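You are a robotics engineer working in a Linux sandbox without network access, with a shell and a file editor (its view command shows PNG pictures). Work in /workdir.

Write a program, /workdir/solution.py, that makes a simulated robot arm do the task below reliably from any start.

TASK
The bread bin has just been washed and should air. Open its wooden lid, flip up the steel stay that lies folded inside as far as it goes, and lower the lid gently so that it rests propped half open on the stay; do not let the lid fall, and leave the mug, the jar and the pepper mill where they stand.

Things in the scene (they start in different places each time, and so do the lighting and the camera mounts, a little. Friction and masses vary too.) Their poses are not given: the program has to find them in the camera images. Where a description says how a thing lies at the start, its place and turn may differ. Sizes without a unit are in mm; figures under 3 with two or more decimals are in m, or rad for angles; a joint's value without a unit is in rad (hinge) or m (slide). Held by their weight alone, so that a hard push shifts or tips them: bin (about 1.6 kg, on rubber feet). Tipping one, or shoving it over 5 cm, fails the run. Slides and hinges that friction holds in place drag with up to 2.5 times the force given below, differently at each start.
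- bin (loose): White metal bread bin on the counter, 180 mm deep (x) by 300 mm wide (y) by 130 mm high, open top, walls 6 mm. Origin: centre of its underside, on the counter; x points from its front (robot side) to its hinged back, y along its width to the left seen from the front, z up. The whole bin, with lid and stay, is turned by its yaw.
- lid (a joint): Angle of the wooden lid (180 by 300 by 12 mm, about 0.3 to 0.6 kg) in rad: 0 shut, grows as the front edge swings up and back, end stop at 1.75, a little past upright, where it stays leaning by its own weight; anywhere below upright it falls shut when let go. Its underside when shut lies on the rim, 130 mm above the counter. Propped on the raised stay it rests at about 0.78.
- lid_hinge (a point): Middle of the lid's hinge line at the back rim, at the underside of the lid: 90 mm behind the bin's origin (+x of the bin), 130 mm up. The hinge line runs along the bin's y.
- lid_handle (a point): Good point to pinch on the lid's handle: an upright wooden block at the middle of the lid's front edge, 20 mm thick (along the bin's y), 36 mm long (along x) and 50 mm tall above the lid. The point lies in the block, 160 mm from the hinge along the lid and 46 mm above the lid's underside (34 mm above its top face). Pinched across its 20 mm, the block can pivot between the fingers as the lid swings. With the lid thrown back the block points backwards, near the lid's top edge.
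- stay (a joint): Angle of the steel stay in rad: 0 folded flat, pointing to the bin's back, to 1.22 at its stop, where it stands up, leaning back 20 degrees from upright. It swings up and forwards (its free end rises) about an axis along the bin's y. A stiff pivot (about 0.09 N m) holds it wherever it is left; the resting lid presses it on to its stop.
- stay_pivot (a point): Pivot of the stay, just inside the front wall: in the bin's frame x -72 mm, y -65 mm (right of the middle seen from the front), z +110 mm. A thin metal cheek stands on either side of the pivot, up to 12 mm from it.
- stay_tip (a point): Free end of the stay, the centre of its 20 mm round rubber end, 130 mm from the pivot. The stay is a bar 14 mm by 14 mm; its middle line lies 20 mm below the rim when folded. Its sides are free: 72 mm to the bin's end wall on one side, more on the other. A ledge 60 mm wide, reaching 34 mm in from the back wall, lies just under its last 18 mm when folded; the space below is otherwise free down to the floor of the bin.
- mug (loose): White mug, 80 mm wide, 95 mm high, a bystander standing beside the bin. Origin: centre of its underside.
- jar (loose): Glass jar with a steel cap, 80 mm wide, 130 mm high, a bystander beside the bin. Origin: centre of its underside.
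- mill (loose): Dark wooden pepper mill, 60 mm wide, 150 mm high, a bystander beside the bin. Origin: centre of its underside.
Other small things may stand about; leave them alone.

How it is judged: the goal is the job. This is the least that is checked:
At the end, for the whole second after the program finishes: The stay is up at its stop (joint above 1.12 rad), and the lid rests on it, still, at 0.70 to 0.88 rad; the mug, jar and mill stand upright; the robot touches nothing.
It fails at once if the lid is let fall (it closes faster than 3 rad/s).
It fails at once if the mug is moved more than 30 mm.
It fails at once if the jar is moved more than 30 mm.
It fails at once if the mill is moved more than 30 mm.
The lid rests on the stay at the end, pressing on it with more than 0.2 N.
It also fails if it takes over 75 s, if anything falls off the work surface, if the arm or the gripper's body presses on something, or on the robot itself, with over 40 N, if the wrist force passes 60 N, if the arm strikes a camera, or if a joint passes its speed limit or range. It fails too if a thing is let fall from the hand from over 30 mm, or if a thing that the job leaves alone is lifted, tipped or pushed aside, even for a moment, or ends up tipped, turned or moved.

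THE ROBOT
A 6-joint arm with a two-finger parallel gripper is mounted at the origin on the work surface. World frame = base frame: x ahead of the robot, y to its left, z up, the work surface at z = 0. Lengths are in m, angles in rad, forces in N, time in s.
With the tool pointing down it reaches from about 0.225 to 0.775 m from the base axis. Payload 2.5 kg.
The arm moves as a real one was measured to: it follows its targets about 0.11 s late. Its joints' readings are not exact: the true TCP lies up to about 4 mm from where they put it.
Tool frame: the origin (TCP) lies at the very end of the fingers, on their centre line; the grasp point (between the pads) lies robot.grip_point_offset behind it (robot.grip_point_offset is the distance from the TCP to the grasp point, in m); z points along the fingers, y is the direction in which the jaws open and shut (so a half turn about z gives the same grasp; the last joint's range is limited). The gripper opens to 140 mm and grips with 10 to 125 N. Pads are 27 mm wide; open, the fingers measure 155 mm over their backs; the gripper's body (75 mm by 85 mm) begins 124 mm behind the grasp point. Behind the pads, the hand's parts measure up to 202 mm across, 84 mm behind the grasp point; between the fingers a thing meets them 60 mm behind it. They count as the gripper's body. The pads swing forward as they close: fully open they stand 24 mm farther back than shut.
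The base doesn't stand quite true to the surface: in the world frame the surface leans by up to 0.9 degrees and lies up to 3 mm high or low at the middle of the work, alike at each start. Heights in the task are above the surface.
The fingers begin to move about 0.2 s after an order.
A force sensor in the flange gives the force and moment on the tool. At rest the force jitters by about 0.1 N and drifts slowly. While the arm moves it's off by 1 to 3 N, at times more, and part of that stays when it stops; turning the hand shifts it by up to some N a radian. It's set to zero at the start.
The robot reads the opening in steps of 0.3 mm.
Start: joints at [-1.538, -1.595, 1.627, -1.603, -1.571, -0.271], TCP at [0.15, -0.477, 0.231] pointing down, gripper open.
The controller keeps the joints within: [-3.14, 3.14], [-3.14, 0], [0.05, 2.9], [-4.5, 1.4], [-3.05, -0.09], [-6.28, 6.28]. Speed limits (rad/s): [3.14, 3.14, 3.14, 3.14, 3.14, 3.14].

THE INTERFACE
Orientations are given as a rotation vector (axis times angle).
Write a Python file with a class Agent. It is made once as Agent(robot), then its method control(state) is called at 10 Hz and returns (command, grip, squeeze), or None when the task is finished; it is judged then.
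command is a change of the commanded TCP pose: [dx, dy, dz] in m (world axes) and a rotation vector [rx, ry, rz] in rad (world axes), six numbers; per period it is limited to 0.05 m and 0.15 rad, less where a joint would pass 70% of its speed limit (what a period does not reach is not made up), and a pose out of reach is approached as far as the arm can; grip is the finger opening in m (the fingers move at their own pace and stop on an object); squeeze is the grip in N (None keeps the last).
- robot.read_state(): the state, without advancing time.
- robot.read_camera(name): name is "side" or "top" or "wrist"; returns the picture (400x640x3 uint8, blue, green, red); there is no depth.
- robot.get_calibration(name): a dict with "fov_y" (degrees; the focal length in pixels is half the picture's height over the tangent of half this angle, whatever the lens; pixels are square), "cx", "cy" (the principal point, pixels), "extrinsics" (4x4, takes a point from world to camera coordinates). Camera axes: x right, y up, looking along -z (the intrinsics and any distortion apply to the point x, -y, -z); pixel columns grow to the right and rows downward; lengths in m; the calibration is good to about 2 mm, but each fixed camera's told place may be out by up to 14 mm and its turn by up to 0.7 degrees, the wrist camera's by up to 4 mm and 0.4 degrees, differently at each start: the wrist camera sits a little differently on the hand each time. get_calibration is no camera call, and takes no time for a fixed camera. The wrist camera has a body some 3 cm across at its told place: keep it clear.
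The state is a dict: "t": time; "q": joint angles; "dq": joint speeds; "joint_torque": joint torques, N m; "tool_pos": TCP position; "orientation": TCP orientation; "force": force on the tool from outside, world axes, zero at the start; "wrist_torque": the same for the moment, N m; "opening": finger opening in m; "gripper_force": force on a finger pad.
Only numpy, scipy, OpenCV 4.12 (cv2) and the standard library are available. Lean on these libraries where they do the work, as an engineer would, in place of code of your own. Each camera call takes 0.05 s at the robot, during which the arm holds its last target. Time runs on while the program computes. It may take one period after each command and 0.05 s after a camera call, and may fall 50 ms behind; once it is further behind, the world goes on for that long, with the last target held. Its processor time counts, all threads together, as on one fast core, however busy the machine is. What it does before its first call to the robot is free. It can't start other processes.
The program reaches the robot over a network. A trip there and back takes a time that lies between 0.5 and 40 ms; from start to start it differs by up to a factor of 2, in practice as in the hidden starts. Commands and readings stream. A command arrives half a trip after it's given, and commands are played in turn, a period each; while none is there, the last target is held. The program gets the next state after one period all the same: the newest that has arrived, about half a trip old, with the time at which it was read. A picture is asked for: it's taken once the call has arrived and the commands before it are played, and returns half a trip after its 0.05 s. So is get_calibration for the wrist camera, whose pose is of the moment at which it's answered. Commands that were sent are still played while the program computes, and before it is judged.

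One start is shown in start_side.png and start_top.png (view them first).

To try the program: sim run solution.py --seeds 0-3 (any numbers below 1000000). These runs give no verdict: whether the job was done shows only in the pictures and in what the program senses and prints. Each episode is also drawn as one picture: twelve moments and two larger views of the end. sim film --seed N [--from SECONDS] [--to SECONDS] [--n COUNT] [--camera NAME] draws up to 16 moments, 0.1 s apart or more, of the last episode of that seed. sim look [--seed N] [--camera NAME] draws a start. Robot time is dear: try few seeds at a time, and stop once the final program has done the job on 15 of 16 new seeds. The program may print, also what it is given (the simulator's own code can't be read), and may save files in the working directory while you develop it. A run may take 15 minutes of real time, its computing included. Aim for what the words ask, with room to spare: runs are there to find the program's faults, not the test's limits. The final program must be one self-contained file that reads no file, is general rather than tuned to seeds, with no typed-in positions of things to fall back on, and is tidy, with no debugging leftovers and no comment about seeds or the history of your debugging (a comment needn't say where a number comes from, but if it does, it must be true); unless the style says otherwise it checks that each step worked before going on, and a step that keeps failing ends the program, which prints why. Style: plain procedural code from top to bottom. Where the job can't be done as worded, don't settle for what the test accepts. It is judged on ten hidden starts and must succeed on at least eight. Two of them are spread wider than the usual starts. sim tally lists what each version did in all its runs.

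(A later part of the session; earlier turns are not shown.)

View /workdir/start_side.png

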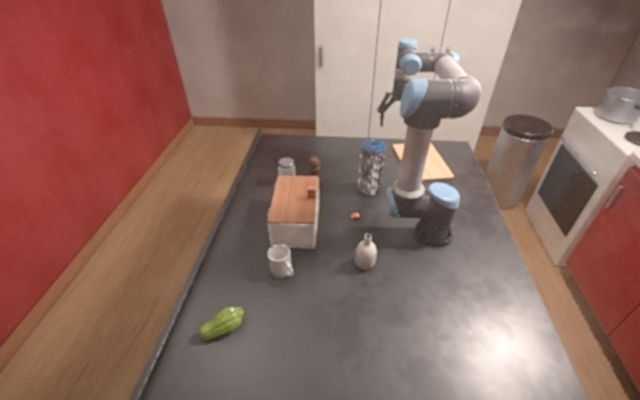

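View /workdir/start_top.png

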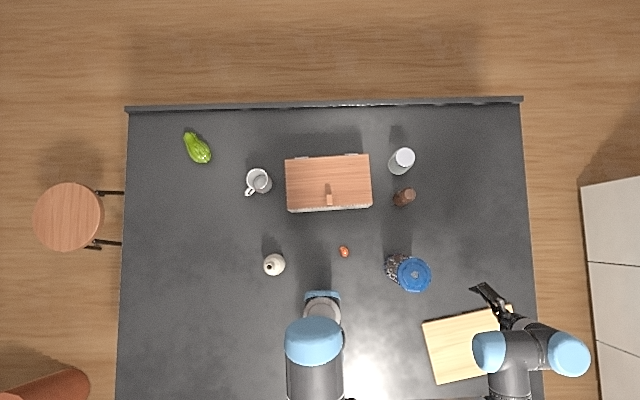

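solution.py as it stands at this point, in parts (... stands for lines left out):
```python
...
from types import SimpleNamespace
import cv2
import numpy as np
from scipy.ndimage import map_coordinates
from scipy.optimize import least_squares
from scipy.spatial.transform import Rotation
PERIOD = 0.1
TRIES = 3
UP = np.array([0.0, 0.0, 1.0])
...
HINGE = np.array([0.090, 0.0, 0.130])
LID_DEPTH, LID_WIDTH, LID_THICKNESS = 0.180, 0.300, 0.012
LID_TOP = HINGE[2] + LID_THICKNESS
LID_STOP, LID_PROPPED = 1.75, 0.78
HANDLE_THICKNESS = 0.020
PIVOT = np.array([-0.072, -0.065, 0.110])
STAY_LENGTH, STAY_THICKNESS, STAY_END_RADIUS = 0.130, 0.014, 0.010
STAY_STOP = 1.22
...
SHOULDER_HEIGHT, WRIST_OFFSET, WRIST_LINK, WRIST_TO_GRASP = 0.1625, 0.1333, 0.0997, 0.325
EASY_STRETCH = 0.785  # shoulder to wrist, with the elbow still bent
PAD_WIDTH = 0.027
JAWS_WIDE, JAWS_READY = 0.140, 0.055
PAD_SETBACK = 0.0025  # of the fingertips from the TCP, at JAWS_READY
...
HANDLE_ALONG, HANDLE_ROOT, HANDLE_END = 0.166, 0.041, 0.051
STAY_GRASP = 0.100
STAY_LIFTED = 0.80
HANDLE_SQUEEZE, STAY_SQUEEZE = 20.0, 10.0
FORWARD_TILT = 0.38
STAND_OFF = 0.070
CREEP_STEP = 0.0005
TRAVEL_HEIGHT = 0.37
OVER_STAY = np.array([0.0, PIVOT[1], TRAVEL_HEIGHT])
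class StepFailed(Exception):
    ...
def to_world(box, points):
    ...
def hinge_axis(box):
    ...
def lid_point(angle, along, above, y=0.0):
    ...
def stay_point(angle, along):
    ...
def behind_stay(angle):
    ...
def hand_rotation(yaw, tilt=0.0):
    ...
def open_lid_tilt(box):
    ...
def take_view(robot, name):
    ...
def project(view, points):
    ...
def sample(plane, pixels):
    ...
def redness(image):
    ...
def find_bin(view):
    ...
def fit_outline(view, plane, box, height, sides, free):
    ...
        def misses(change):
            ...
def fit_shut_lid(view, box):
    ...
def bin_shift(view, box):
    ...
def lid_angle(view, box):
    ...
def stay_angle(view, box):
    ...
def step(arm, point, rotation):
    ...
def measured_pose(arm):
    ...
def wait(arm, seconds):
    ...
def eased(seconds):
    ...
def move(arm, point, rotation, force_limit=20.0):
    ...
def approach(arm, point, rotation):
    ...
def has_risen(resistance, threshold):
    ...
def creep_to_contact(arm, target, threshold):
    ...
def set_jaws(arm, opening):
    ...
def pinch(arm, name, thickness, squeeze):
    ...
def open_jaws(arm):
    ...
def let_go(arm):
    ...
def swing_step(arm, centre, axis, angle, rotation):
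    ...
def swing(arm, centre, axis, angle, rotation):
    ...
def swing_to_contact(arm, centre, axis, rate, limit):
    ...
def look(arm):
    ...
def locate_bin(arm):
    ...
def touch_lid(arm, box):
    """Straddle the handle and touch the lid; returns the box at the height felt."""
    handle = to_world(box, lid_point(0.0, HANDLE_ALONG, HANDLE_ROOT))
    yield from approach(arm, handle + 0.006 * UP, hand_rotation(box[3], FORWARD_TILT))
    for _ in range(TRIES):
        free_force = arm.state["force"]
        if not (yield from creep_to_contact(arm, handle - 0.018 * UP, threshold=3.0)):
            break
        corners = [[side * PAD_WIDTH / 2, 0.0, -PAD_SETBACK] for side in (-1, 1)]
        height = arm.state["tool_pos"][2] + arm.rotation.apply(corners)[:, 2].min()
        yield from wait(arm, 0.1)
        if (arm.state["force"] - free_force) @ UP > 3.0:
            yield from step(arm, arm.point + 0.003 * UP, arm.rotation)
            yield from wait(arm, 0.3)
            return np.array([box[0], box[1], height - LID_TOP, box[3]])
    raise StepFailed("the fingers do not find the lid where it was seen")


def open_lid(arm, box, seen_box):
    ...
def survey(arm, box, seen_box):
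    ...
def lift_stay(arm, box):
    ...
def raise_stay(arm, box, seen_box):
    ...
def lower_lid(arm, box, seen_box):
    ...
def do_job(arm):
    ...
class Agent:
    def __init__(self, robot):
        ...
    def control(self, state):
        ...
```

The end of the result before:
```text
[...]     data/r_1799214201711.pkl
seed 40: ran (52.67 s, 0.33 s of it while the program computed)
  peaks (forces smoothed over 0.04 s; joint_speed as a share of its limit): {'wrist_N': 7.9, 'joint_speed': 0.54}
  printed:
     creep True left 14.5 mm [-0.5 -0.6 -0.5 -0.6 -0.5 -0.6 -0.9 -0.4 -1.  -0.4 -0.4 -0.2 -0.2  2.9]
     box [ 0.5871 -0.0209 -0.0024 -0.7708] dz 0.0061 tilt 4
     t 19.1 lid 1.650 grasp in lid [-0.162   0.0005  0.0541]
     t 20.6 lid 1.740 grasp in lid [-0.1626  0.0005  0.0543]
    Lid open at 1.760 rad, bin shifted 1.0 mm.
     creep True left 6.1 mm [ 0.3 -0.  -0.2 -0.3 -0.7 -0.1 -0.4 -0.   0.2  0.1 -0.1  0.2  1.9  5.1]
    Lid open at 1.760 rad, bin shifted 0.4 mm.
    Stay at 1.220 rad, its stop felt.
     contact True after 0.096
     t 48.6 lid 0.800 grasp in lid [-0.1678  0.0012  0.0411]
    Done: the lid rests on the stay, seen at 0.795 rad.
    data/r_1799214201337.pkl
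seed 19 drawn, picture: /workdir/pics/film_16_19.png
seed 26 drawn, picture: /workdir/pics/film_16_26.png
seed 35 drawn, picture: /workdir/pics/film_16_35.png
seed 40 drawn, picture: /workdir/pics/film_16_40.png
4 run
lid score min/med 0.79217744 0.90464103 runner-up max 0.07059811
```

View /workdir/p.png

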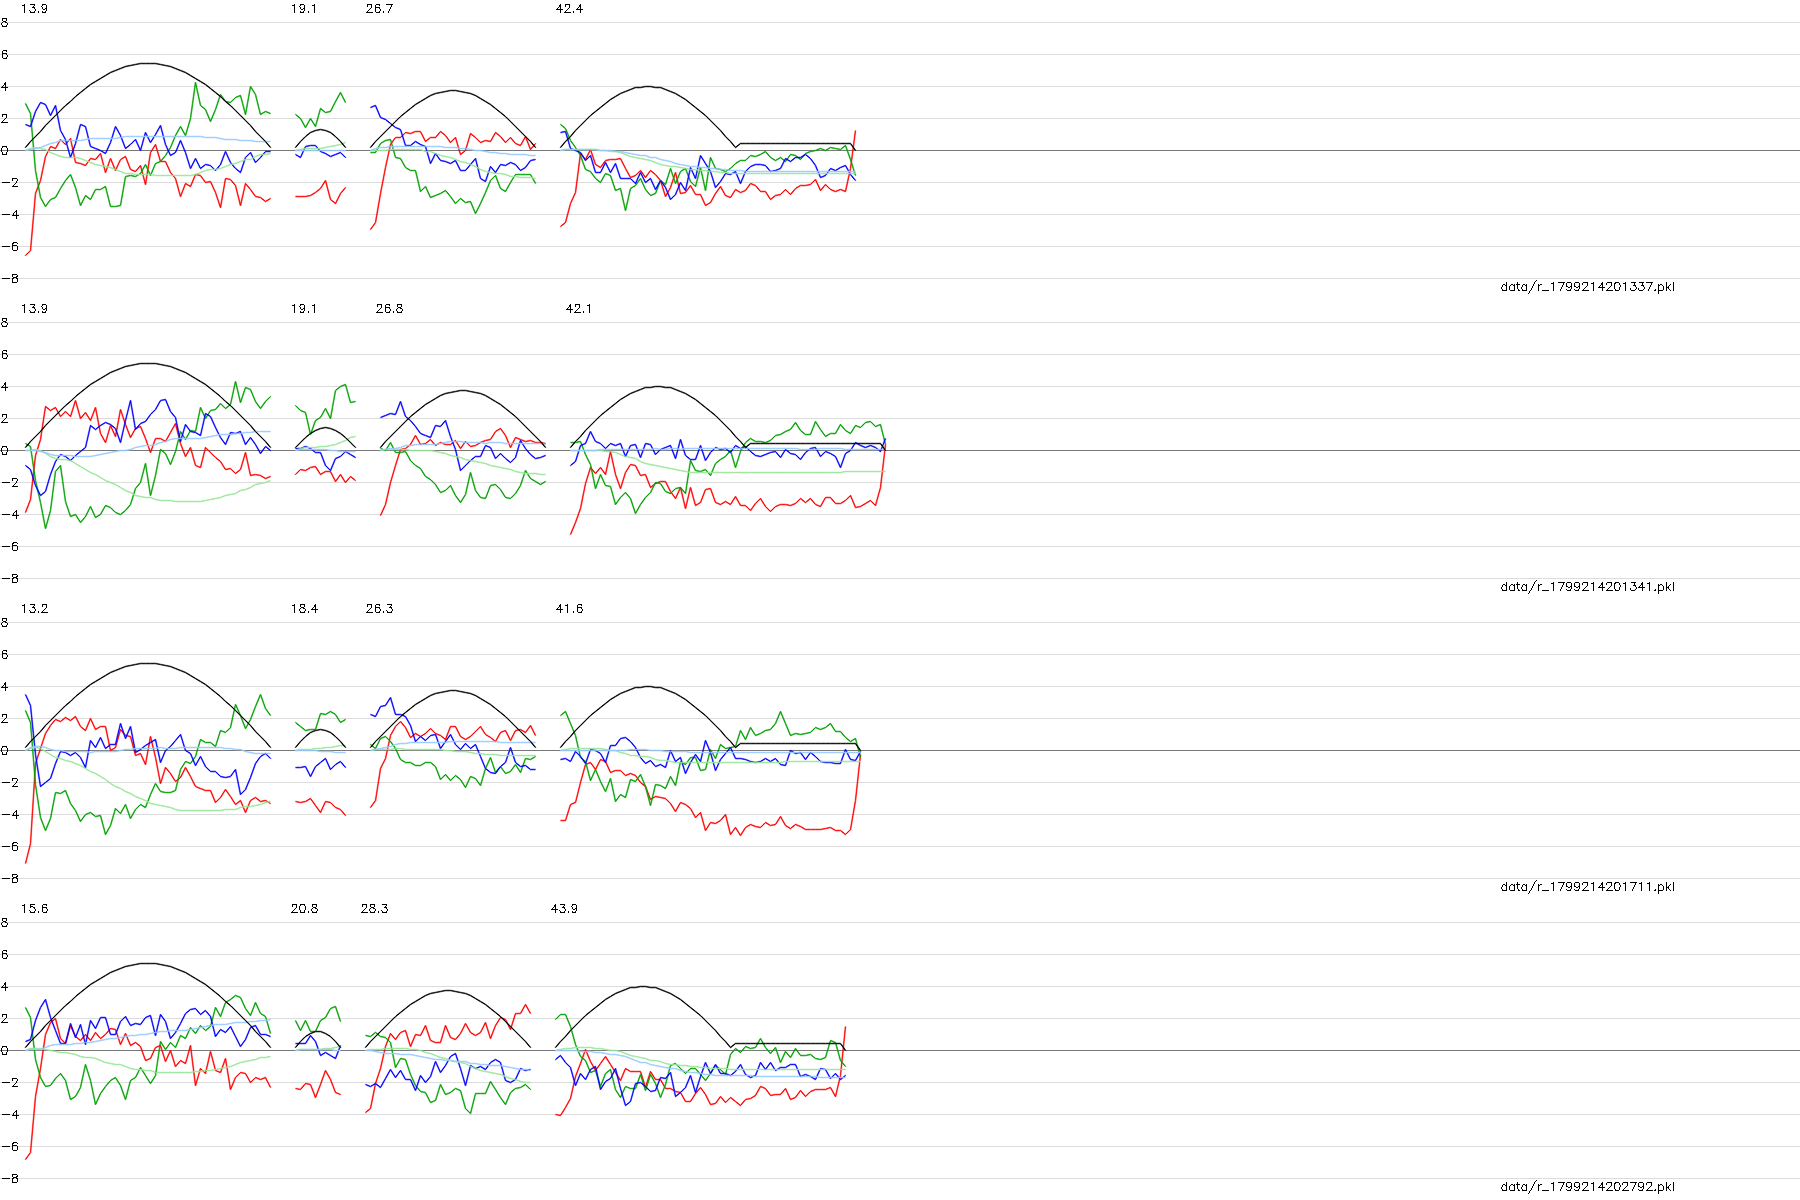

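```bash
cd /workdir; sed -i 's/handle + 0.006 \* UP/handle + 0.010 * UP/' solution.py; sim film --seed 26 --from 1 --to 16 --n 12 --camera side; sed -n '/^# -* job/,$p' solution.py
```

View /workdir/pics/film_16_35.png

View /workdir/pics/film_16_26.png

```text
picture: /workdir/pics/part_0_26.png
# --------------------------------------------------------------------- job

def locate_bin(arm):
    """Returns the box, and the box as the wrist camera sees it from the working side."""
    for _ in range(TRIES):
        rough = find_bin(take_view(arm.robot, "top"))
        if rough is not None:
            break
    else:
        raise StepFailed("no shut bread bin in the top picture")
    yield from move(arm, np.append(arm.point[:2], TRAVEL_HEIGHT), arm.rotation)

    # Two views half a turn apart: the camera's sideways mounting error cancels in their mean.
    fits = []
    for turn, height in ((np.pi, 0.33), (0.02, 0.30)):
        rotation = hand_rotation(rough[3] + turn)
        to_camera = rotation.apply([0.07, 0.02, 0.0])
        yield from move(arm, to_world(rough, height * UP) - to_camera, rotation)
        for _ in range(TRIES):
            fit = fit_shut_lid(take_view(arm.robot, "wrist"), rough)
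            if fit is not None:
                break
        else:
            raise StepFailed("the lid's edges do not match in the wrist picture")
        fits.append(fit)
    return np.mean(fits, axis=0), fits[-1]


def touch_lid(arm, box):
    """Straddle the handle and touch the lid; returns the box at the height felt."""
    handle = to_world(box, lid_point(0.0, HANDLE_ALONG, HANDLE_ROOT))
    yield from approach(arm, handle + 0.010 * UP, hand_rotation(box[3], FORWARD_TILT))
    for _ in range(TRIES):
        free_force = arm.state["force"]
        if not (yield from creep_to_contact(arm, handle - 0.018 * UP, threshold=3.0)):
            break
        corners = [[side * PAD_WIDTH / 2, 0.0, -PAD_SETBACK] for side in (-1, 1)]
        height = arm.state["tool_pos"][2] + arm.rotation.apply(corners)[:, 2].min()
        yield from wait(arm, 0.1)
        if (arm.state["force"] - free_force) @ UP > 3.0:
            yield from step(arm, arm.point + 0.003 * UP, arm.rotation)
            yield from wait(arm, 0.3)
            return np.array([box[0], box[1], height - LID_TOP, box[3]])
    raise StepFailed("the fingers do not find the lid where it was seen")


def open_lid(arm, box, seen_box):
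    hinge, axis = to_world(box, HINGE), hinge_axis(box)
    yield from move(arm, to_world(box, lid_point(0.0, HANDLE_ALONG, HANDLE_ROOT)), arm.rotation)
    yield from pinch(arm, "handle", HANDLE_THICKNESS, HANDLE_SQUEEZE)
    yield from swing(arm, hinge, axis, LID_STOP - 0.02, hand_rotation(box[3], open_lid_tilt(box)))
    for _ in range(TRIES):
        angle = lid_angle((yield from look(arm)), seen_box)
        if angle > LID_STOP - 0.03:
            break
        yield from swing(arm, hinge, axis, min(LID_STOP - 0.01 - angle, 0.15), arm.rotation)
    else:
        raise StepFailed(f"the lid opens only to {angle:.2f} rad")
    yield from let_go(arm)


def survey(arm, box, seen_box):
    """Check from above that the lid leans open; returns both boxes, updated, and the picture."""
    yield from move(arm, to_world(box, OVER_STAY), hand_rotation(box[3]))
    view = yield from look(arm)
    shift = bin_shift(view, seen_box)
    angle = lid_angle(view, seen_box + shift)
    if abs(angle - LID_STOP) > 0.08:
        raise StepFailed(f"the lid does not lean on its end stop: seen at {angle:.2f} rad")
    print(f"Lid open at {angle:.3f} rad, bin shifted {1000 * np.hypot(*shift[:2]):.1f} mm.")
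    return box + shift, seen_box + shift, view


def lift_stay(arm, box):
    """Pinch the folded stay and lift it until the fingers fit behind its end."""
    yield from approach(arm, to_world(box, stay_point(0.0, STAY_GRASP)), hand_rotation(box[3]))
    yield from pinch(arm, "stay", STAY_THICKNESS, STAY_SQUEEZE)
    yield from swing(arm, to_world(box, PIVOT), -hinge_axis(box), STAY_LIFTED, arm.rotation)
    yield from open_jaws(arm)


def raise_stay(arm, box, seen_box):
    """Lift the stay, then push it to its stop with shut fingers; returns both boxes, updated.

    A pinch drags nearly hard enough to slide the bin and would hide the stop.
    """
    first, last = STAY_LIFTED - 0.25, STAY_STOP - 0.08
    angle = 0.0
    for _ in range(TRIES):
        if angle < first:
            yield from lift_stay(arm, box)
        yield from move(arm, to_world(box, behind_stay(first)), arm.rotation, force_limit=12.0)
        if (yield from set_jaws(arm, 0.0)) > 0.004:
            raise StepFailed("the fingers cannot shut behind the stay")
        for share in eased(2.5)[1:]:
            point = to_world(box, behind_stay(first + share * (last - first)))
            yield from step(arm, point, arm.rotation)
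        past_stop = to_world(box, behind_stay(STAY_STOP + 0.05))
        felt = yield from creep_to_contact(arm, past_stop, threshold=2.0)
        yield from move(arm, to_world(box, behind_stay(last)), arm.rotation)
        arm.jaws = JAWS_READY
        box, seen_box, view = yield from survey(arm, box, seen_box)
        angle = stay_angle(view, seen_box)
        print(f"Stay at {angle:.3f} rad, its stop {'felt' if felt else 'not felt'}.")
        if angle > STAY_STOP - (0.05 if felt else 0.02):
            return box, seen_box
    raise StepFailed(f"the stay rises only to {angle:.2f} rad")


def lower_lid(arm, box, seen_box):
    hinge, axis = to_world(box, HINGE), -hinge_axis(box)
    handle = to_world(box, lid_point(LID_STOP, HANDLE_ALONG, HANDLE_END))
    yield from approach(arm, handle, hand_rotation(box[3], open_lid_tilt(box)))
    yield from pinch(arm, "handle", HANDLE_THICKNESS, HANDLE_SQUEEZE)
    yield from swing(arm, hinge, axis, LID_STOP - LID_PROPPED - 0.06,
                     hand_rotation(box[3], FORWARD_TILT))
    for _ in range(TRIES):
        felt = yield from swing_to_contact(arm, hinge, axis, rate=0.04, limit=0.16)
        angle = lid_angle((yield from look(arm)), seen_box)
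        if felt and angle < LID_PROPPED + 0.06:
            break
    else:
        raise StepFailed(f"the lid does not meet the stay: still held, at {angle:.2f} rad")
    yield from let_go(arm)
    yield from move(arm, arm.point + 0.05 * UP, hand_rotation(box[3]))
    angle = lid_angle((yield from look(arm)), seen_box)
    if abs(angle - LID_PROPPED) > 0.06:
        raise StepFailed(f"the lid is not propped on the stay: seen at {angle:.2f} rad")
    print(f"Done: the lid rests on the stay, seen at {angle:.3f} rad.")


def do_job(arm):
    arm.point, arm.rotation = measured_pose(arm)
    box, seen_box = yield from locate_bin(arm)
    box = yield from touch_lid(arm, box)
    yield from open_lid(arm, box, seen_box)
    box, seen_box, _ = yield from survey(arm, box, seen_box)
    box, seen_box = yield from raise_stay(arm, box, seen_box)
    yield from lower_lid(arm, box, seen_box)


class Agent:
    def __init__(self, robot):
        self.arm = SimpleNamespace(robot=robot, state=None, point=None, rotation=None,
                                   jaws=JAWS_WIDE, squeeze=None, free_force=None)
        self.job = do_job(self.arm)

    def control(self, state):
        self.arm.state = state
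        try:
            return next(self.job, None)
        except StepFailed as reason:
            print(f"Stopped at {state['t']:.1f} s: {reason}.")
            return None
```

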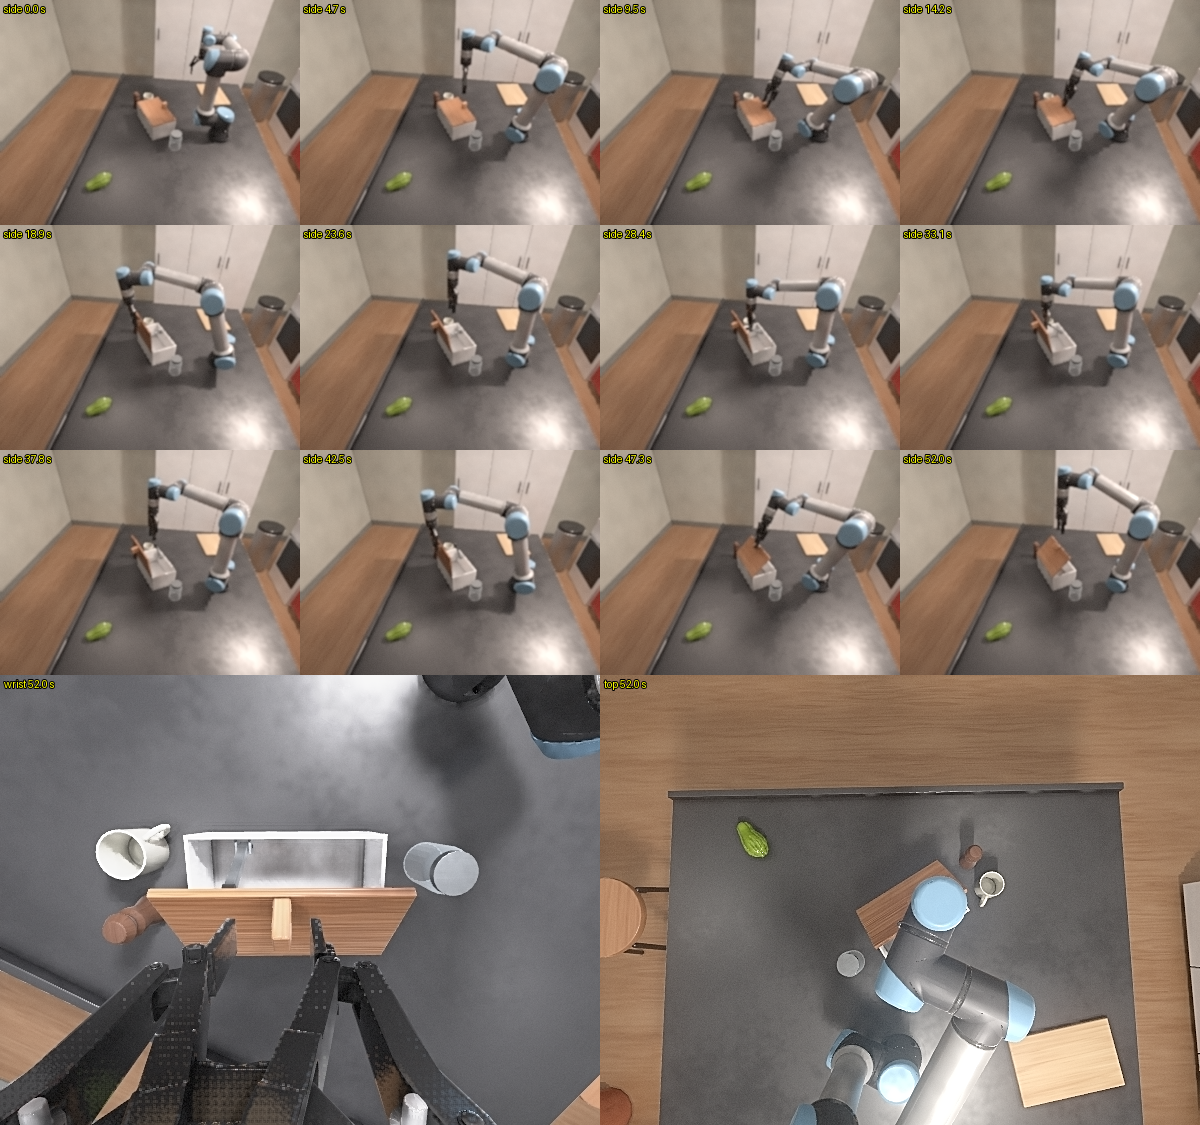

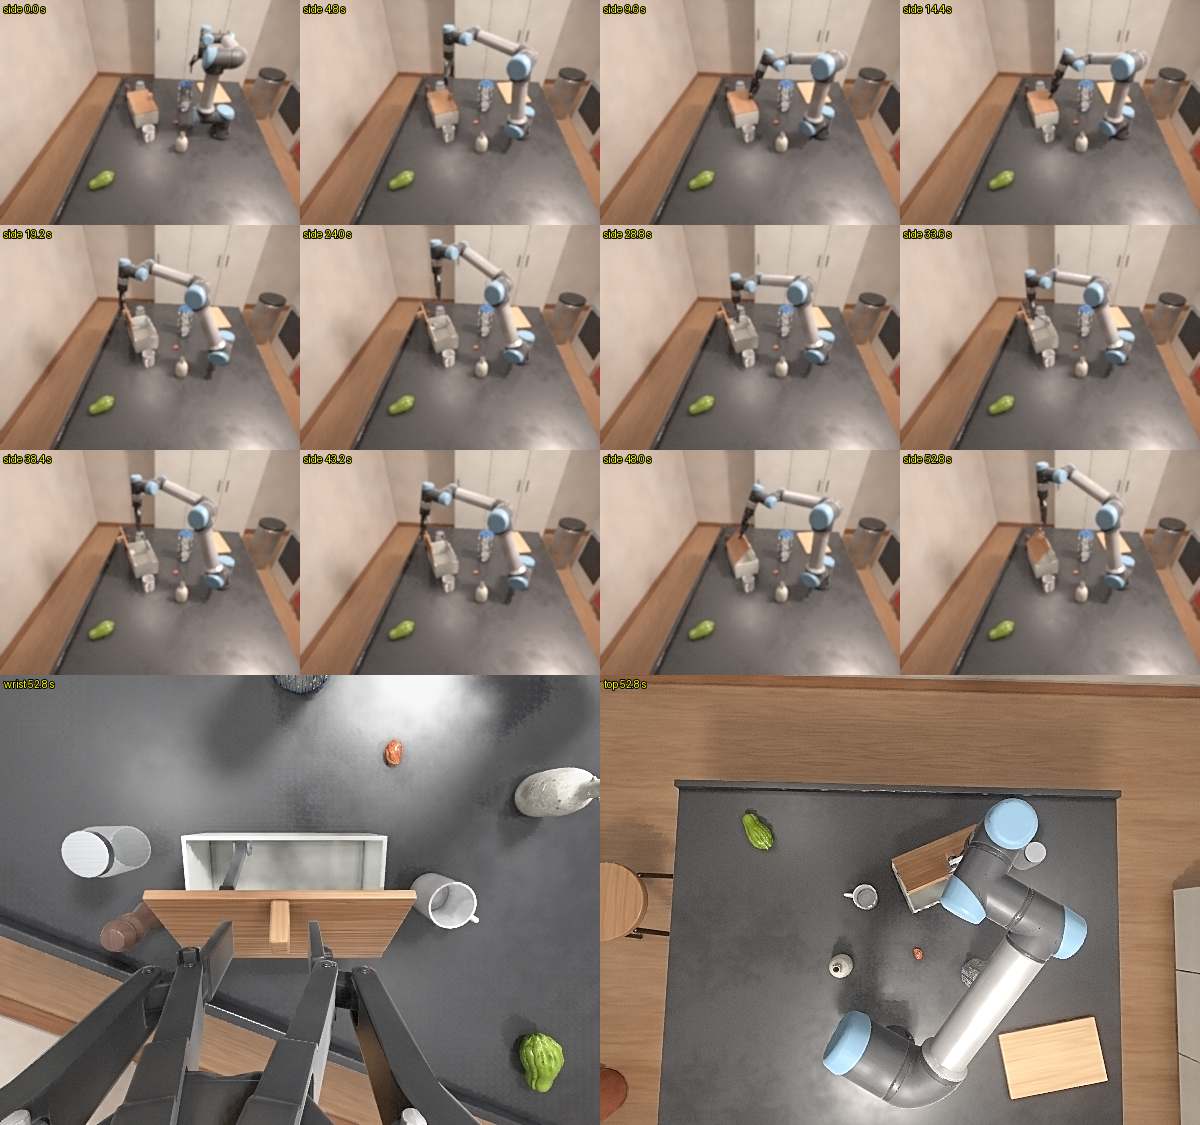

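```bash
cd /workdir; sim run solution.py --seeds 5000-5007
```

```text
seed 5000: ran (52.38 s, 0.28 s of it while the program computed)
  peaks (forces smoothed over 0.04 s; joint_speed as a share of its limit): {'wrist_N': 8.49, 'joint_speed': 0.55}
  printed:
    Lid open at 1.765 rad, bin shifted 1.4 mm.
    Lid open at 1.765 rad, bin shifted 0.1 mm.
    Stay at 1.210 rad, its stop felt.
    Done: the lid rests on the stay, seen at 0.800 rad.
seed 5001: ran (53.85 s, 0.27 s of it while the program computed)
  peaks (forces smoothed over 0.04 s; joint_speed as a share of its limit): {'wrist_N': 6.99, 'joint_speed': 0.62}
  printed:
    Lid open at 1.760 rad, bin shifted 1.0 mm.
    Lid open at 1.760 rad, bin shifted 0.8 mm.
    Stay at 1.210 rad, its stop felt.
    Done: the lid rests on the stay, seen at 0.795 rad.
seed 5002: ran (53.31 s, 0.26 s of it while the program computed)
  peaks (forces smoothed over 0.04 s; joint_speed as a share of its limit): {'wrist_N': 9.92, 'joint_speed': 0.54}
  printed:
    Lid open at 1.760 rad, bin shifted 1.5 mm.
    Lid open at 1.760 rad, bin shifted 0.3 mm.
    Stay at 1.215 rad, its stop felt.
    Done: the lid rests on the stay, seen at 0.795 rad.
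seed 5003: ran (53.42 s, 0.27 s of it while the program computed)
  peaks (forces smoothed over 0.04 s; joint_speed as a share of its limit): {'wrist_N': 9.83, 'joint_speed': 0.52}
  printed:
    Lid open at 1.760 rad, bin shifted 0.6 mm.
    Lid open at 1.760 rad, bin shifted 0.5 mm.
    Stay at 1.215 rad, its stop felt.
    Done: the lid rests on the stay, seen at 0.795 rad.
seed 5004: ran (54.31 s, 0.25 s of it while the program computed)
  peaks (forces smoothed over 0.04 s; joint_speed as a share of its limit): {'wrist_N': 9.92, 'joint_speed': 0.6}
  printed:
    Lid open at 1.760 rad, bin shifted 0.8 mm.
    Lid open at 1.760 rad, bin shifted 0.8 mm.
    Stay at 1.205 rad, its stop felt.
    Done: the lid rests on the stay, seen at 0.800 rad.
seed 5005: ran (53.53 s, 0.28 s of it while the program computed)
  peaks (forces smoothed over 0.04 s; joint_speed as a share of its limit): {'wrist_N': 12.99, 'joint_speed': 0.5}
  printed:
    Lid open at 1.760 rad, bin shifted 1.0 mm.
    Lid open at 1.760 rad, bin shifted 0.4 mm.
    Stay at 1.205 rad, its stop felt.
    Done: the lid rests on the stay, seen at 0.805 rad.
seed 5006: ran (53.53 s, 0.26 s of it while the program computed)
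  peaks (forces smoothed over 0.04 s; joint_speed as a share of its limit): {'wrist_N': 12.57, 'joint_speed': 0.6}
  printed:
    Lid open at 1.760 rad, bin shifted 0.8 mm.
    Lid open at 1.760 rad, bin shifted 0.4 mm.
    Stay at 1.215 rad, its stop felt.
    Done: the lid rests on the stay, seen at 0.795 rad.
seed 5007: ran (52.97 s, 0.21 s of it while the program computed)
  peaks (forces smoothed over 0.04 s; joint_speed as a share of its limit): {'wrist_N': 12.58, 'joint_speed': 0.47}
  printed:
    Lid open at 1.755 rad, bin shifted 1.0 mm.
    Lid open at 1.760 rad, bin shifted 0.4 mm.
    Stay at 1.210 rad, its stop felt.
    Done: the lid rests on the stay, seen at 0.800 rad.
seed 5000 drawn, picture: /workdir/pics/film_24_5000.png
seed 5001 drawn, picture: /workdir/pics/film_24_5001.png
seed 5002 drawn, picture: /workdir/pics/film_24_5002.png
seed 5003 drawn, picture: /workdir/pics/film_24_5003.png
seed 5004 drawn, picture: /workdir/pics/film_24_5004.png
seed 5005 drawn, picture: /workdir/pics/film_24_5005.png
seed 5006 drawn, picture: /workdir/pics/film_24_5006.png
seed 5007 drawn, picture: /workdir/pics/film_24_5007.png
8 run
```

```bash
cd /workdir; sim run solution.py --seeds 5008-5015 | grep -v drawn; sim tally; python3 - <<'E'
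import cv2,glob,numpy as np
o=[]
for s in range(5000,5016):
    f=cv2.imread(glob.glob('pics/film_*_%d.png'%s)[0])
    o.append(np.hstack([np.vstack([f[60:200,70:250],f[510:650,970:1150]]),cv2.resize(f[675:1075,20:580],(392,280),interpolation=cv2.INTER_AREA)]))
for k in (0,1): cv2.imwrite('e%d.png'%k,np.vstack([np.hstack(o[i:i+2]) for i in range(8*k,8*k+8,2)]))
E
```

View /workdir/e0.png

View /workdir/e1.png

```text
seed 5008: ran (59.28 s, 0.36 s of it while the program computed)
  peaks (forces smoothed over 0.04 s; joint_speed as a share of its limit): {'wrist_N': 10.49, 'joint_speed': 0.45}
  printed:
    Lid open at 1.765 rad, bin shifted 1.1 mm.
    Lid open at 1.765 rad, bin shifted 0.6 mm.
    Stay at 0.890 rad, its stop felt.
    Lid open at 1.765 rad, bin shifted 0.0 mm.
    Stay at 0.890 rad, its stop felt.
    Lid open at 1.765 rad, bin shifted 0.1 mm.
    Stay at 0.890 rad, its stop felt.
    Stopped at 57.8 s: the stay rises only to 0.89 rad.
seed 5009: ran (53.45 s, 0.28 s of it while the program computed)
  peaks (forces smoothed over 0.04 s; joint_speed as a share of its limit): {'wrist_N': 8.9, 'joint_speed': 0.51}
  printed:
    Lid open at 1.765 rad, bin shifted 0.9 mm.
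    Lid open at 1.765 rad, bin shifted 1.1 mm.
    Stay at 1.210 rad, its stop felt.
    Done: the lid rests on the stay, seen at 0.790 rad.
seed 5010: ran (54.41 s, 0.27 s of it while the program computed)
  peaks (forces smoothed over 0.04 s; joint_speed as a share of its limit): {'wrist_N': 8.97, 'joint_speed': 0.63}
  printed:
    Lid open at 1.765 rad, bin shifted 0.4 mm.
    Lid open at 1.765 rad, bin shifted 0.5 mm.
    Stay at 1.215 rad, its stop felt.
    Done: the lid rests on the stay, seen at 0.795 rad.
seed 5011: ran (53.78 s, 0.26 s of it while the program computed)
  peaks (forces smoothed over 0.04 s; joint_speed as a share of its limit): {'wrist_N': 10.57, 'joint_speed': 0.57}
  printed:
    Lid open at 1.765 rad, bin shifted 1.0 mm.
    Lid open at 1.760 rad, bin shifted 0.2 mm.
    Stay at 1.215 rad, its stop felt.
    Done: the lid rests on the stay, seen at 0.795 rad.
seed 5012: ran (53.75 s, 0.21 s of it while the program computed)
  peaks (forces smoothed over 0.04 s; joint_speed as a share of its limit): {'wrist_N': 10.85, 'joint_speed': 0.49}
  printed:
    Lid open at 1.765 rad, bin shifted 0.9 mm.
    Lid open at 1.760 rad, bin shifted 0.7 mm.
    Stay at 1.205 rad, its stop felt.
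    Done: the lid rests on the stay, seen at 0.795 rad.
seed 5013: ran (54.24 s, 0.26 s of it while the program computed)
  peaks (forces smoothed over 0.04 s; joint_speed as a share of its limit): {'wrist_N': 8.31, 'joint_speed': 0.6}
  printed:
    Lid open at 1.710 rad, bin shifted 0.9 mm.
    Lid open at 1.710 rad, bin shifted 0.3 mm.
    Stay at 1.210 rad, its stop felt.
    Done: the lid rests on the stay, seen at 0.795 rad.
seed 5014: ran (54.23 s, 0.21 s of it while the program computed)
  peaks (forces smoothed over 0.04 s; joint_speed as a share of its limit): {'wrist_N': 7.43, 'joint_speed': 0.55}
  printed:
    Lid open at 1.760 rad, bin shifted 0.7 mm.
    Lid open at 1.760 rad, bin shifted 0.2 mm.
    Stay at 1.200 rad, its stop felt.
    Done: the lid rests on the stay, seen at 0.795 rad.
seed 5015: ran (53.93 s, 0.26 s of it while the program computed)
  peaks (forces smoothed over 0.04 s; joint_speed as a share of its limit): {'wrist_N': 9.34, 'joint_speed': 0.46}
  printed:
    Lid open at 1.760 rad, bin shifted 0.8 mm.
    Lid open at 1.760 rad, bin shifted 0.6 mm.
    Stay at 1.210 rad, its stop felt.
    Done: the lid rests on the stay, seen at 0.795 rad.
8 run
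version 1, probe.py: 1 runs, on seeds 0; peak wrist force 0 N, highest fall 0 mm, largest shift of a thing to be left alone 0 mm
version 2, t.py: 4 runs, on seeds 1-4; peak wrist force 2 N, highest fall 0 mm, largest shift of a thing to be left alone 0 mm
version 3, dev.py: 2 runs, on seeds 2-3; peak wrist force 13 N, highest fall 0 mm, largest shift of a thing to be left alone 0 mm
version 4, dev.py: 3 runs, on seeds 4,10,16; peak wrist force 10 N, highest fall 0 mm, largest shift of a thing to be left alone 0 mm
version 5, dev.py: 2 runs, on seeds 10,16; peak wrist force 13 N, highest fall 0 mm, largest shift of a thing to be left alone 0 mm
version 6, dev.py: 4 runs, on seeds 19,26,35,40; peak wrist force 14 N, highest fall 0 mm, largest shift of a thing to be left alone 0 mm
version 7, solution.py as it stands: 16 runs, on seeds 5000-5015; peak wrist force 13 N, highest fall 0 mm, largest shift of a thing to be left alone 0 mm
```

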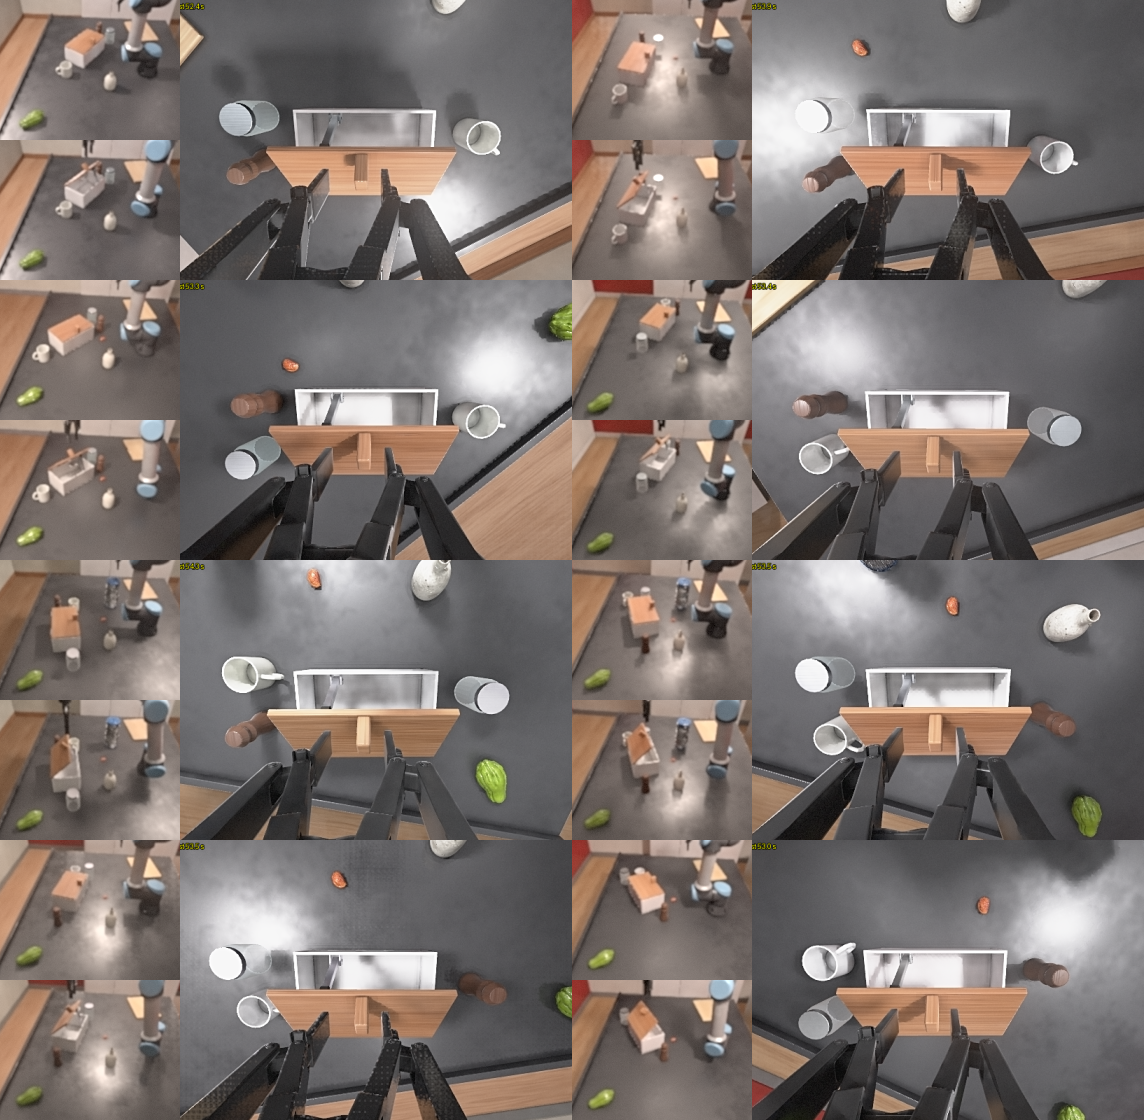

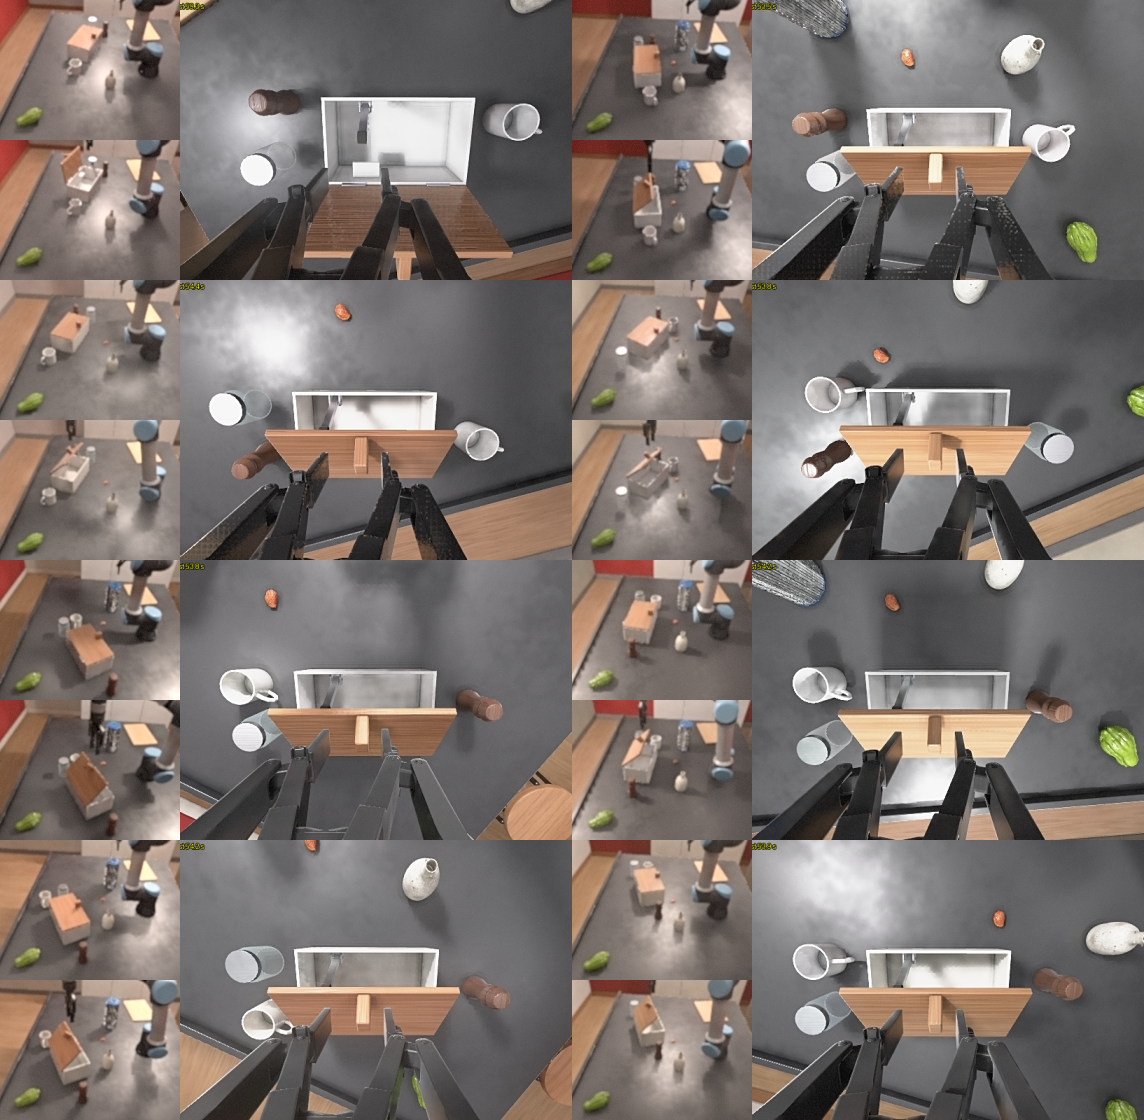

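```bash
cd /workdir; sim film --seed 5013 --from 38.5 --to 40 --n 4 --camera wrist; python3 - <<'E'
import cv2,glob,numpy as np
a=cv2.resize(cv2.imread(glob.glob('pics/film_*_5008.png')[0])[790:970,200:460],None,fx=4,fy=4,interpolation=cv2.INTER_CUBIC)
b=cv2.imread(glob.glob('pics/part_*_5013.png')[0]);b=cv2.resize(b,(1040,b.shape[0]*1040//b.shape[1]))
cv2.imwrite('m.png',np.vstack([a,b]))
E
mkdir -p dev_files; mv a_head.py b_vis.py c_motion.py d_job.py e_agent.py t_job.py t.py v.py z_dev.py dev.py kin.py ov.py plot.py show.py probe.py data old p.png e0.png e1.png dev_files; ls
```

View /workdir/m.png

```text
picture: /workdir/pics/part_1_5013.png
dev_files
m.png
pics
solution.py
start_side.png
start_top.png
```

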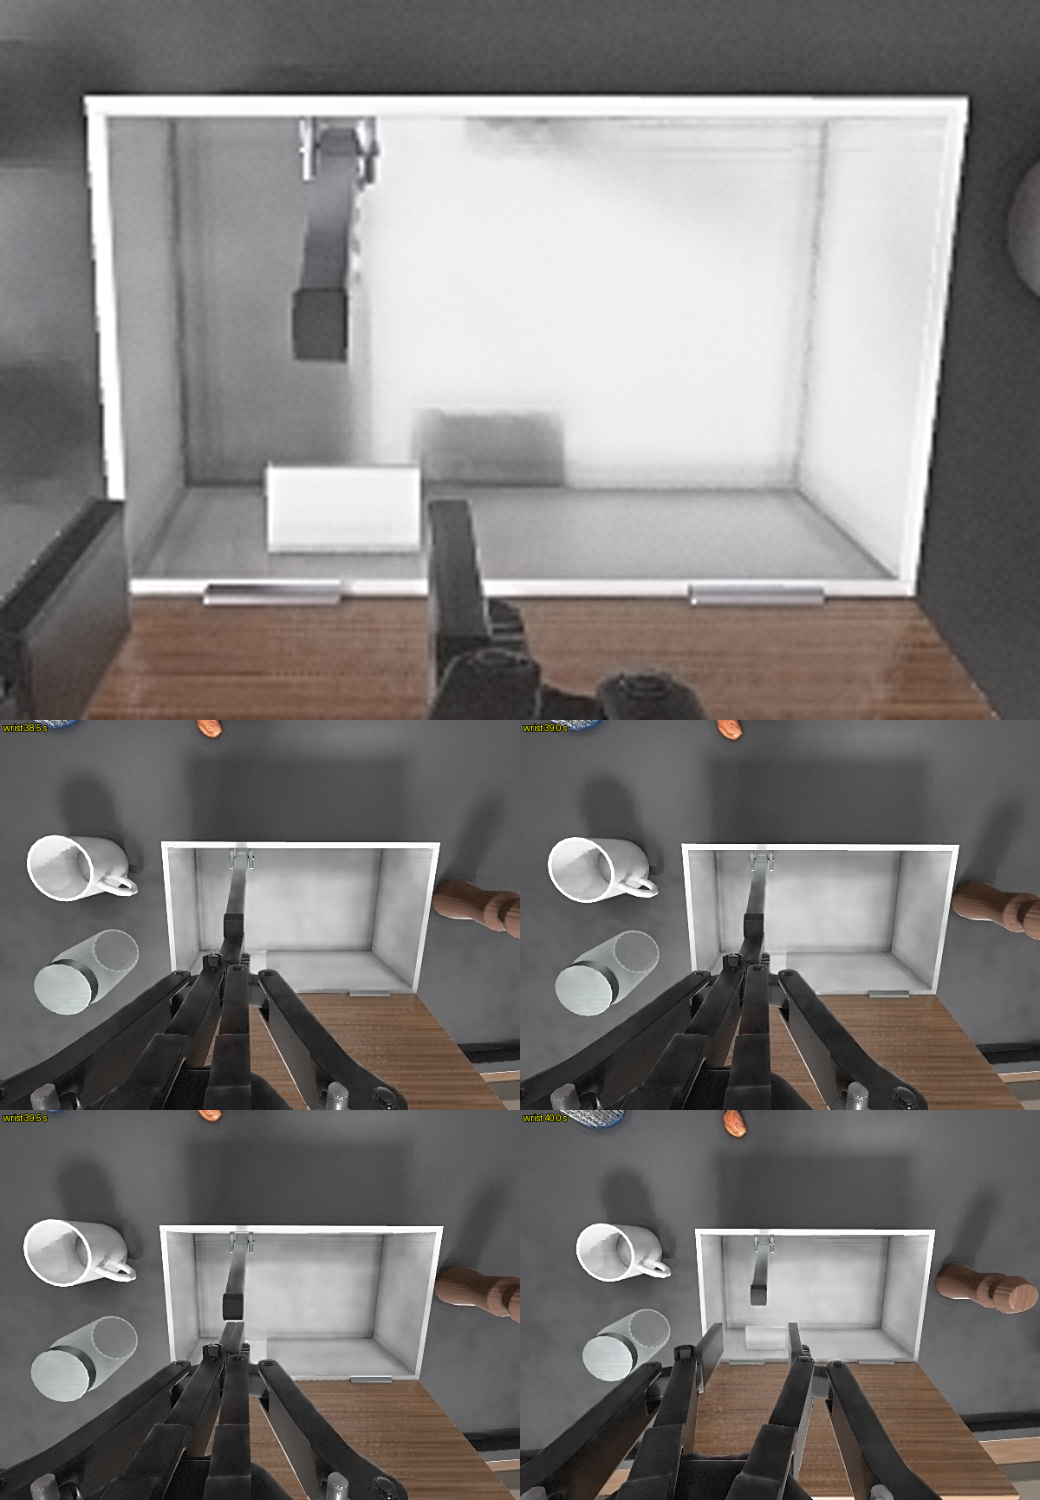

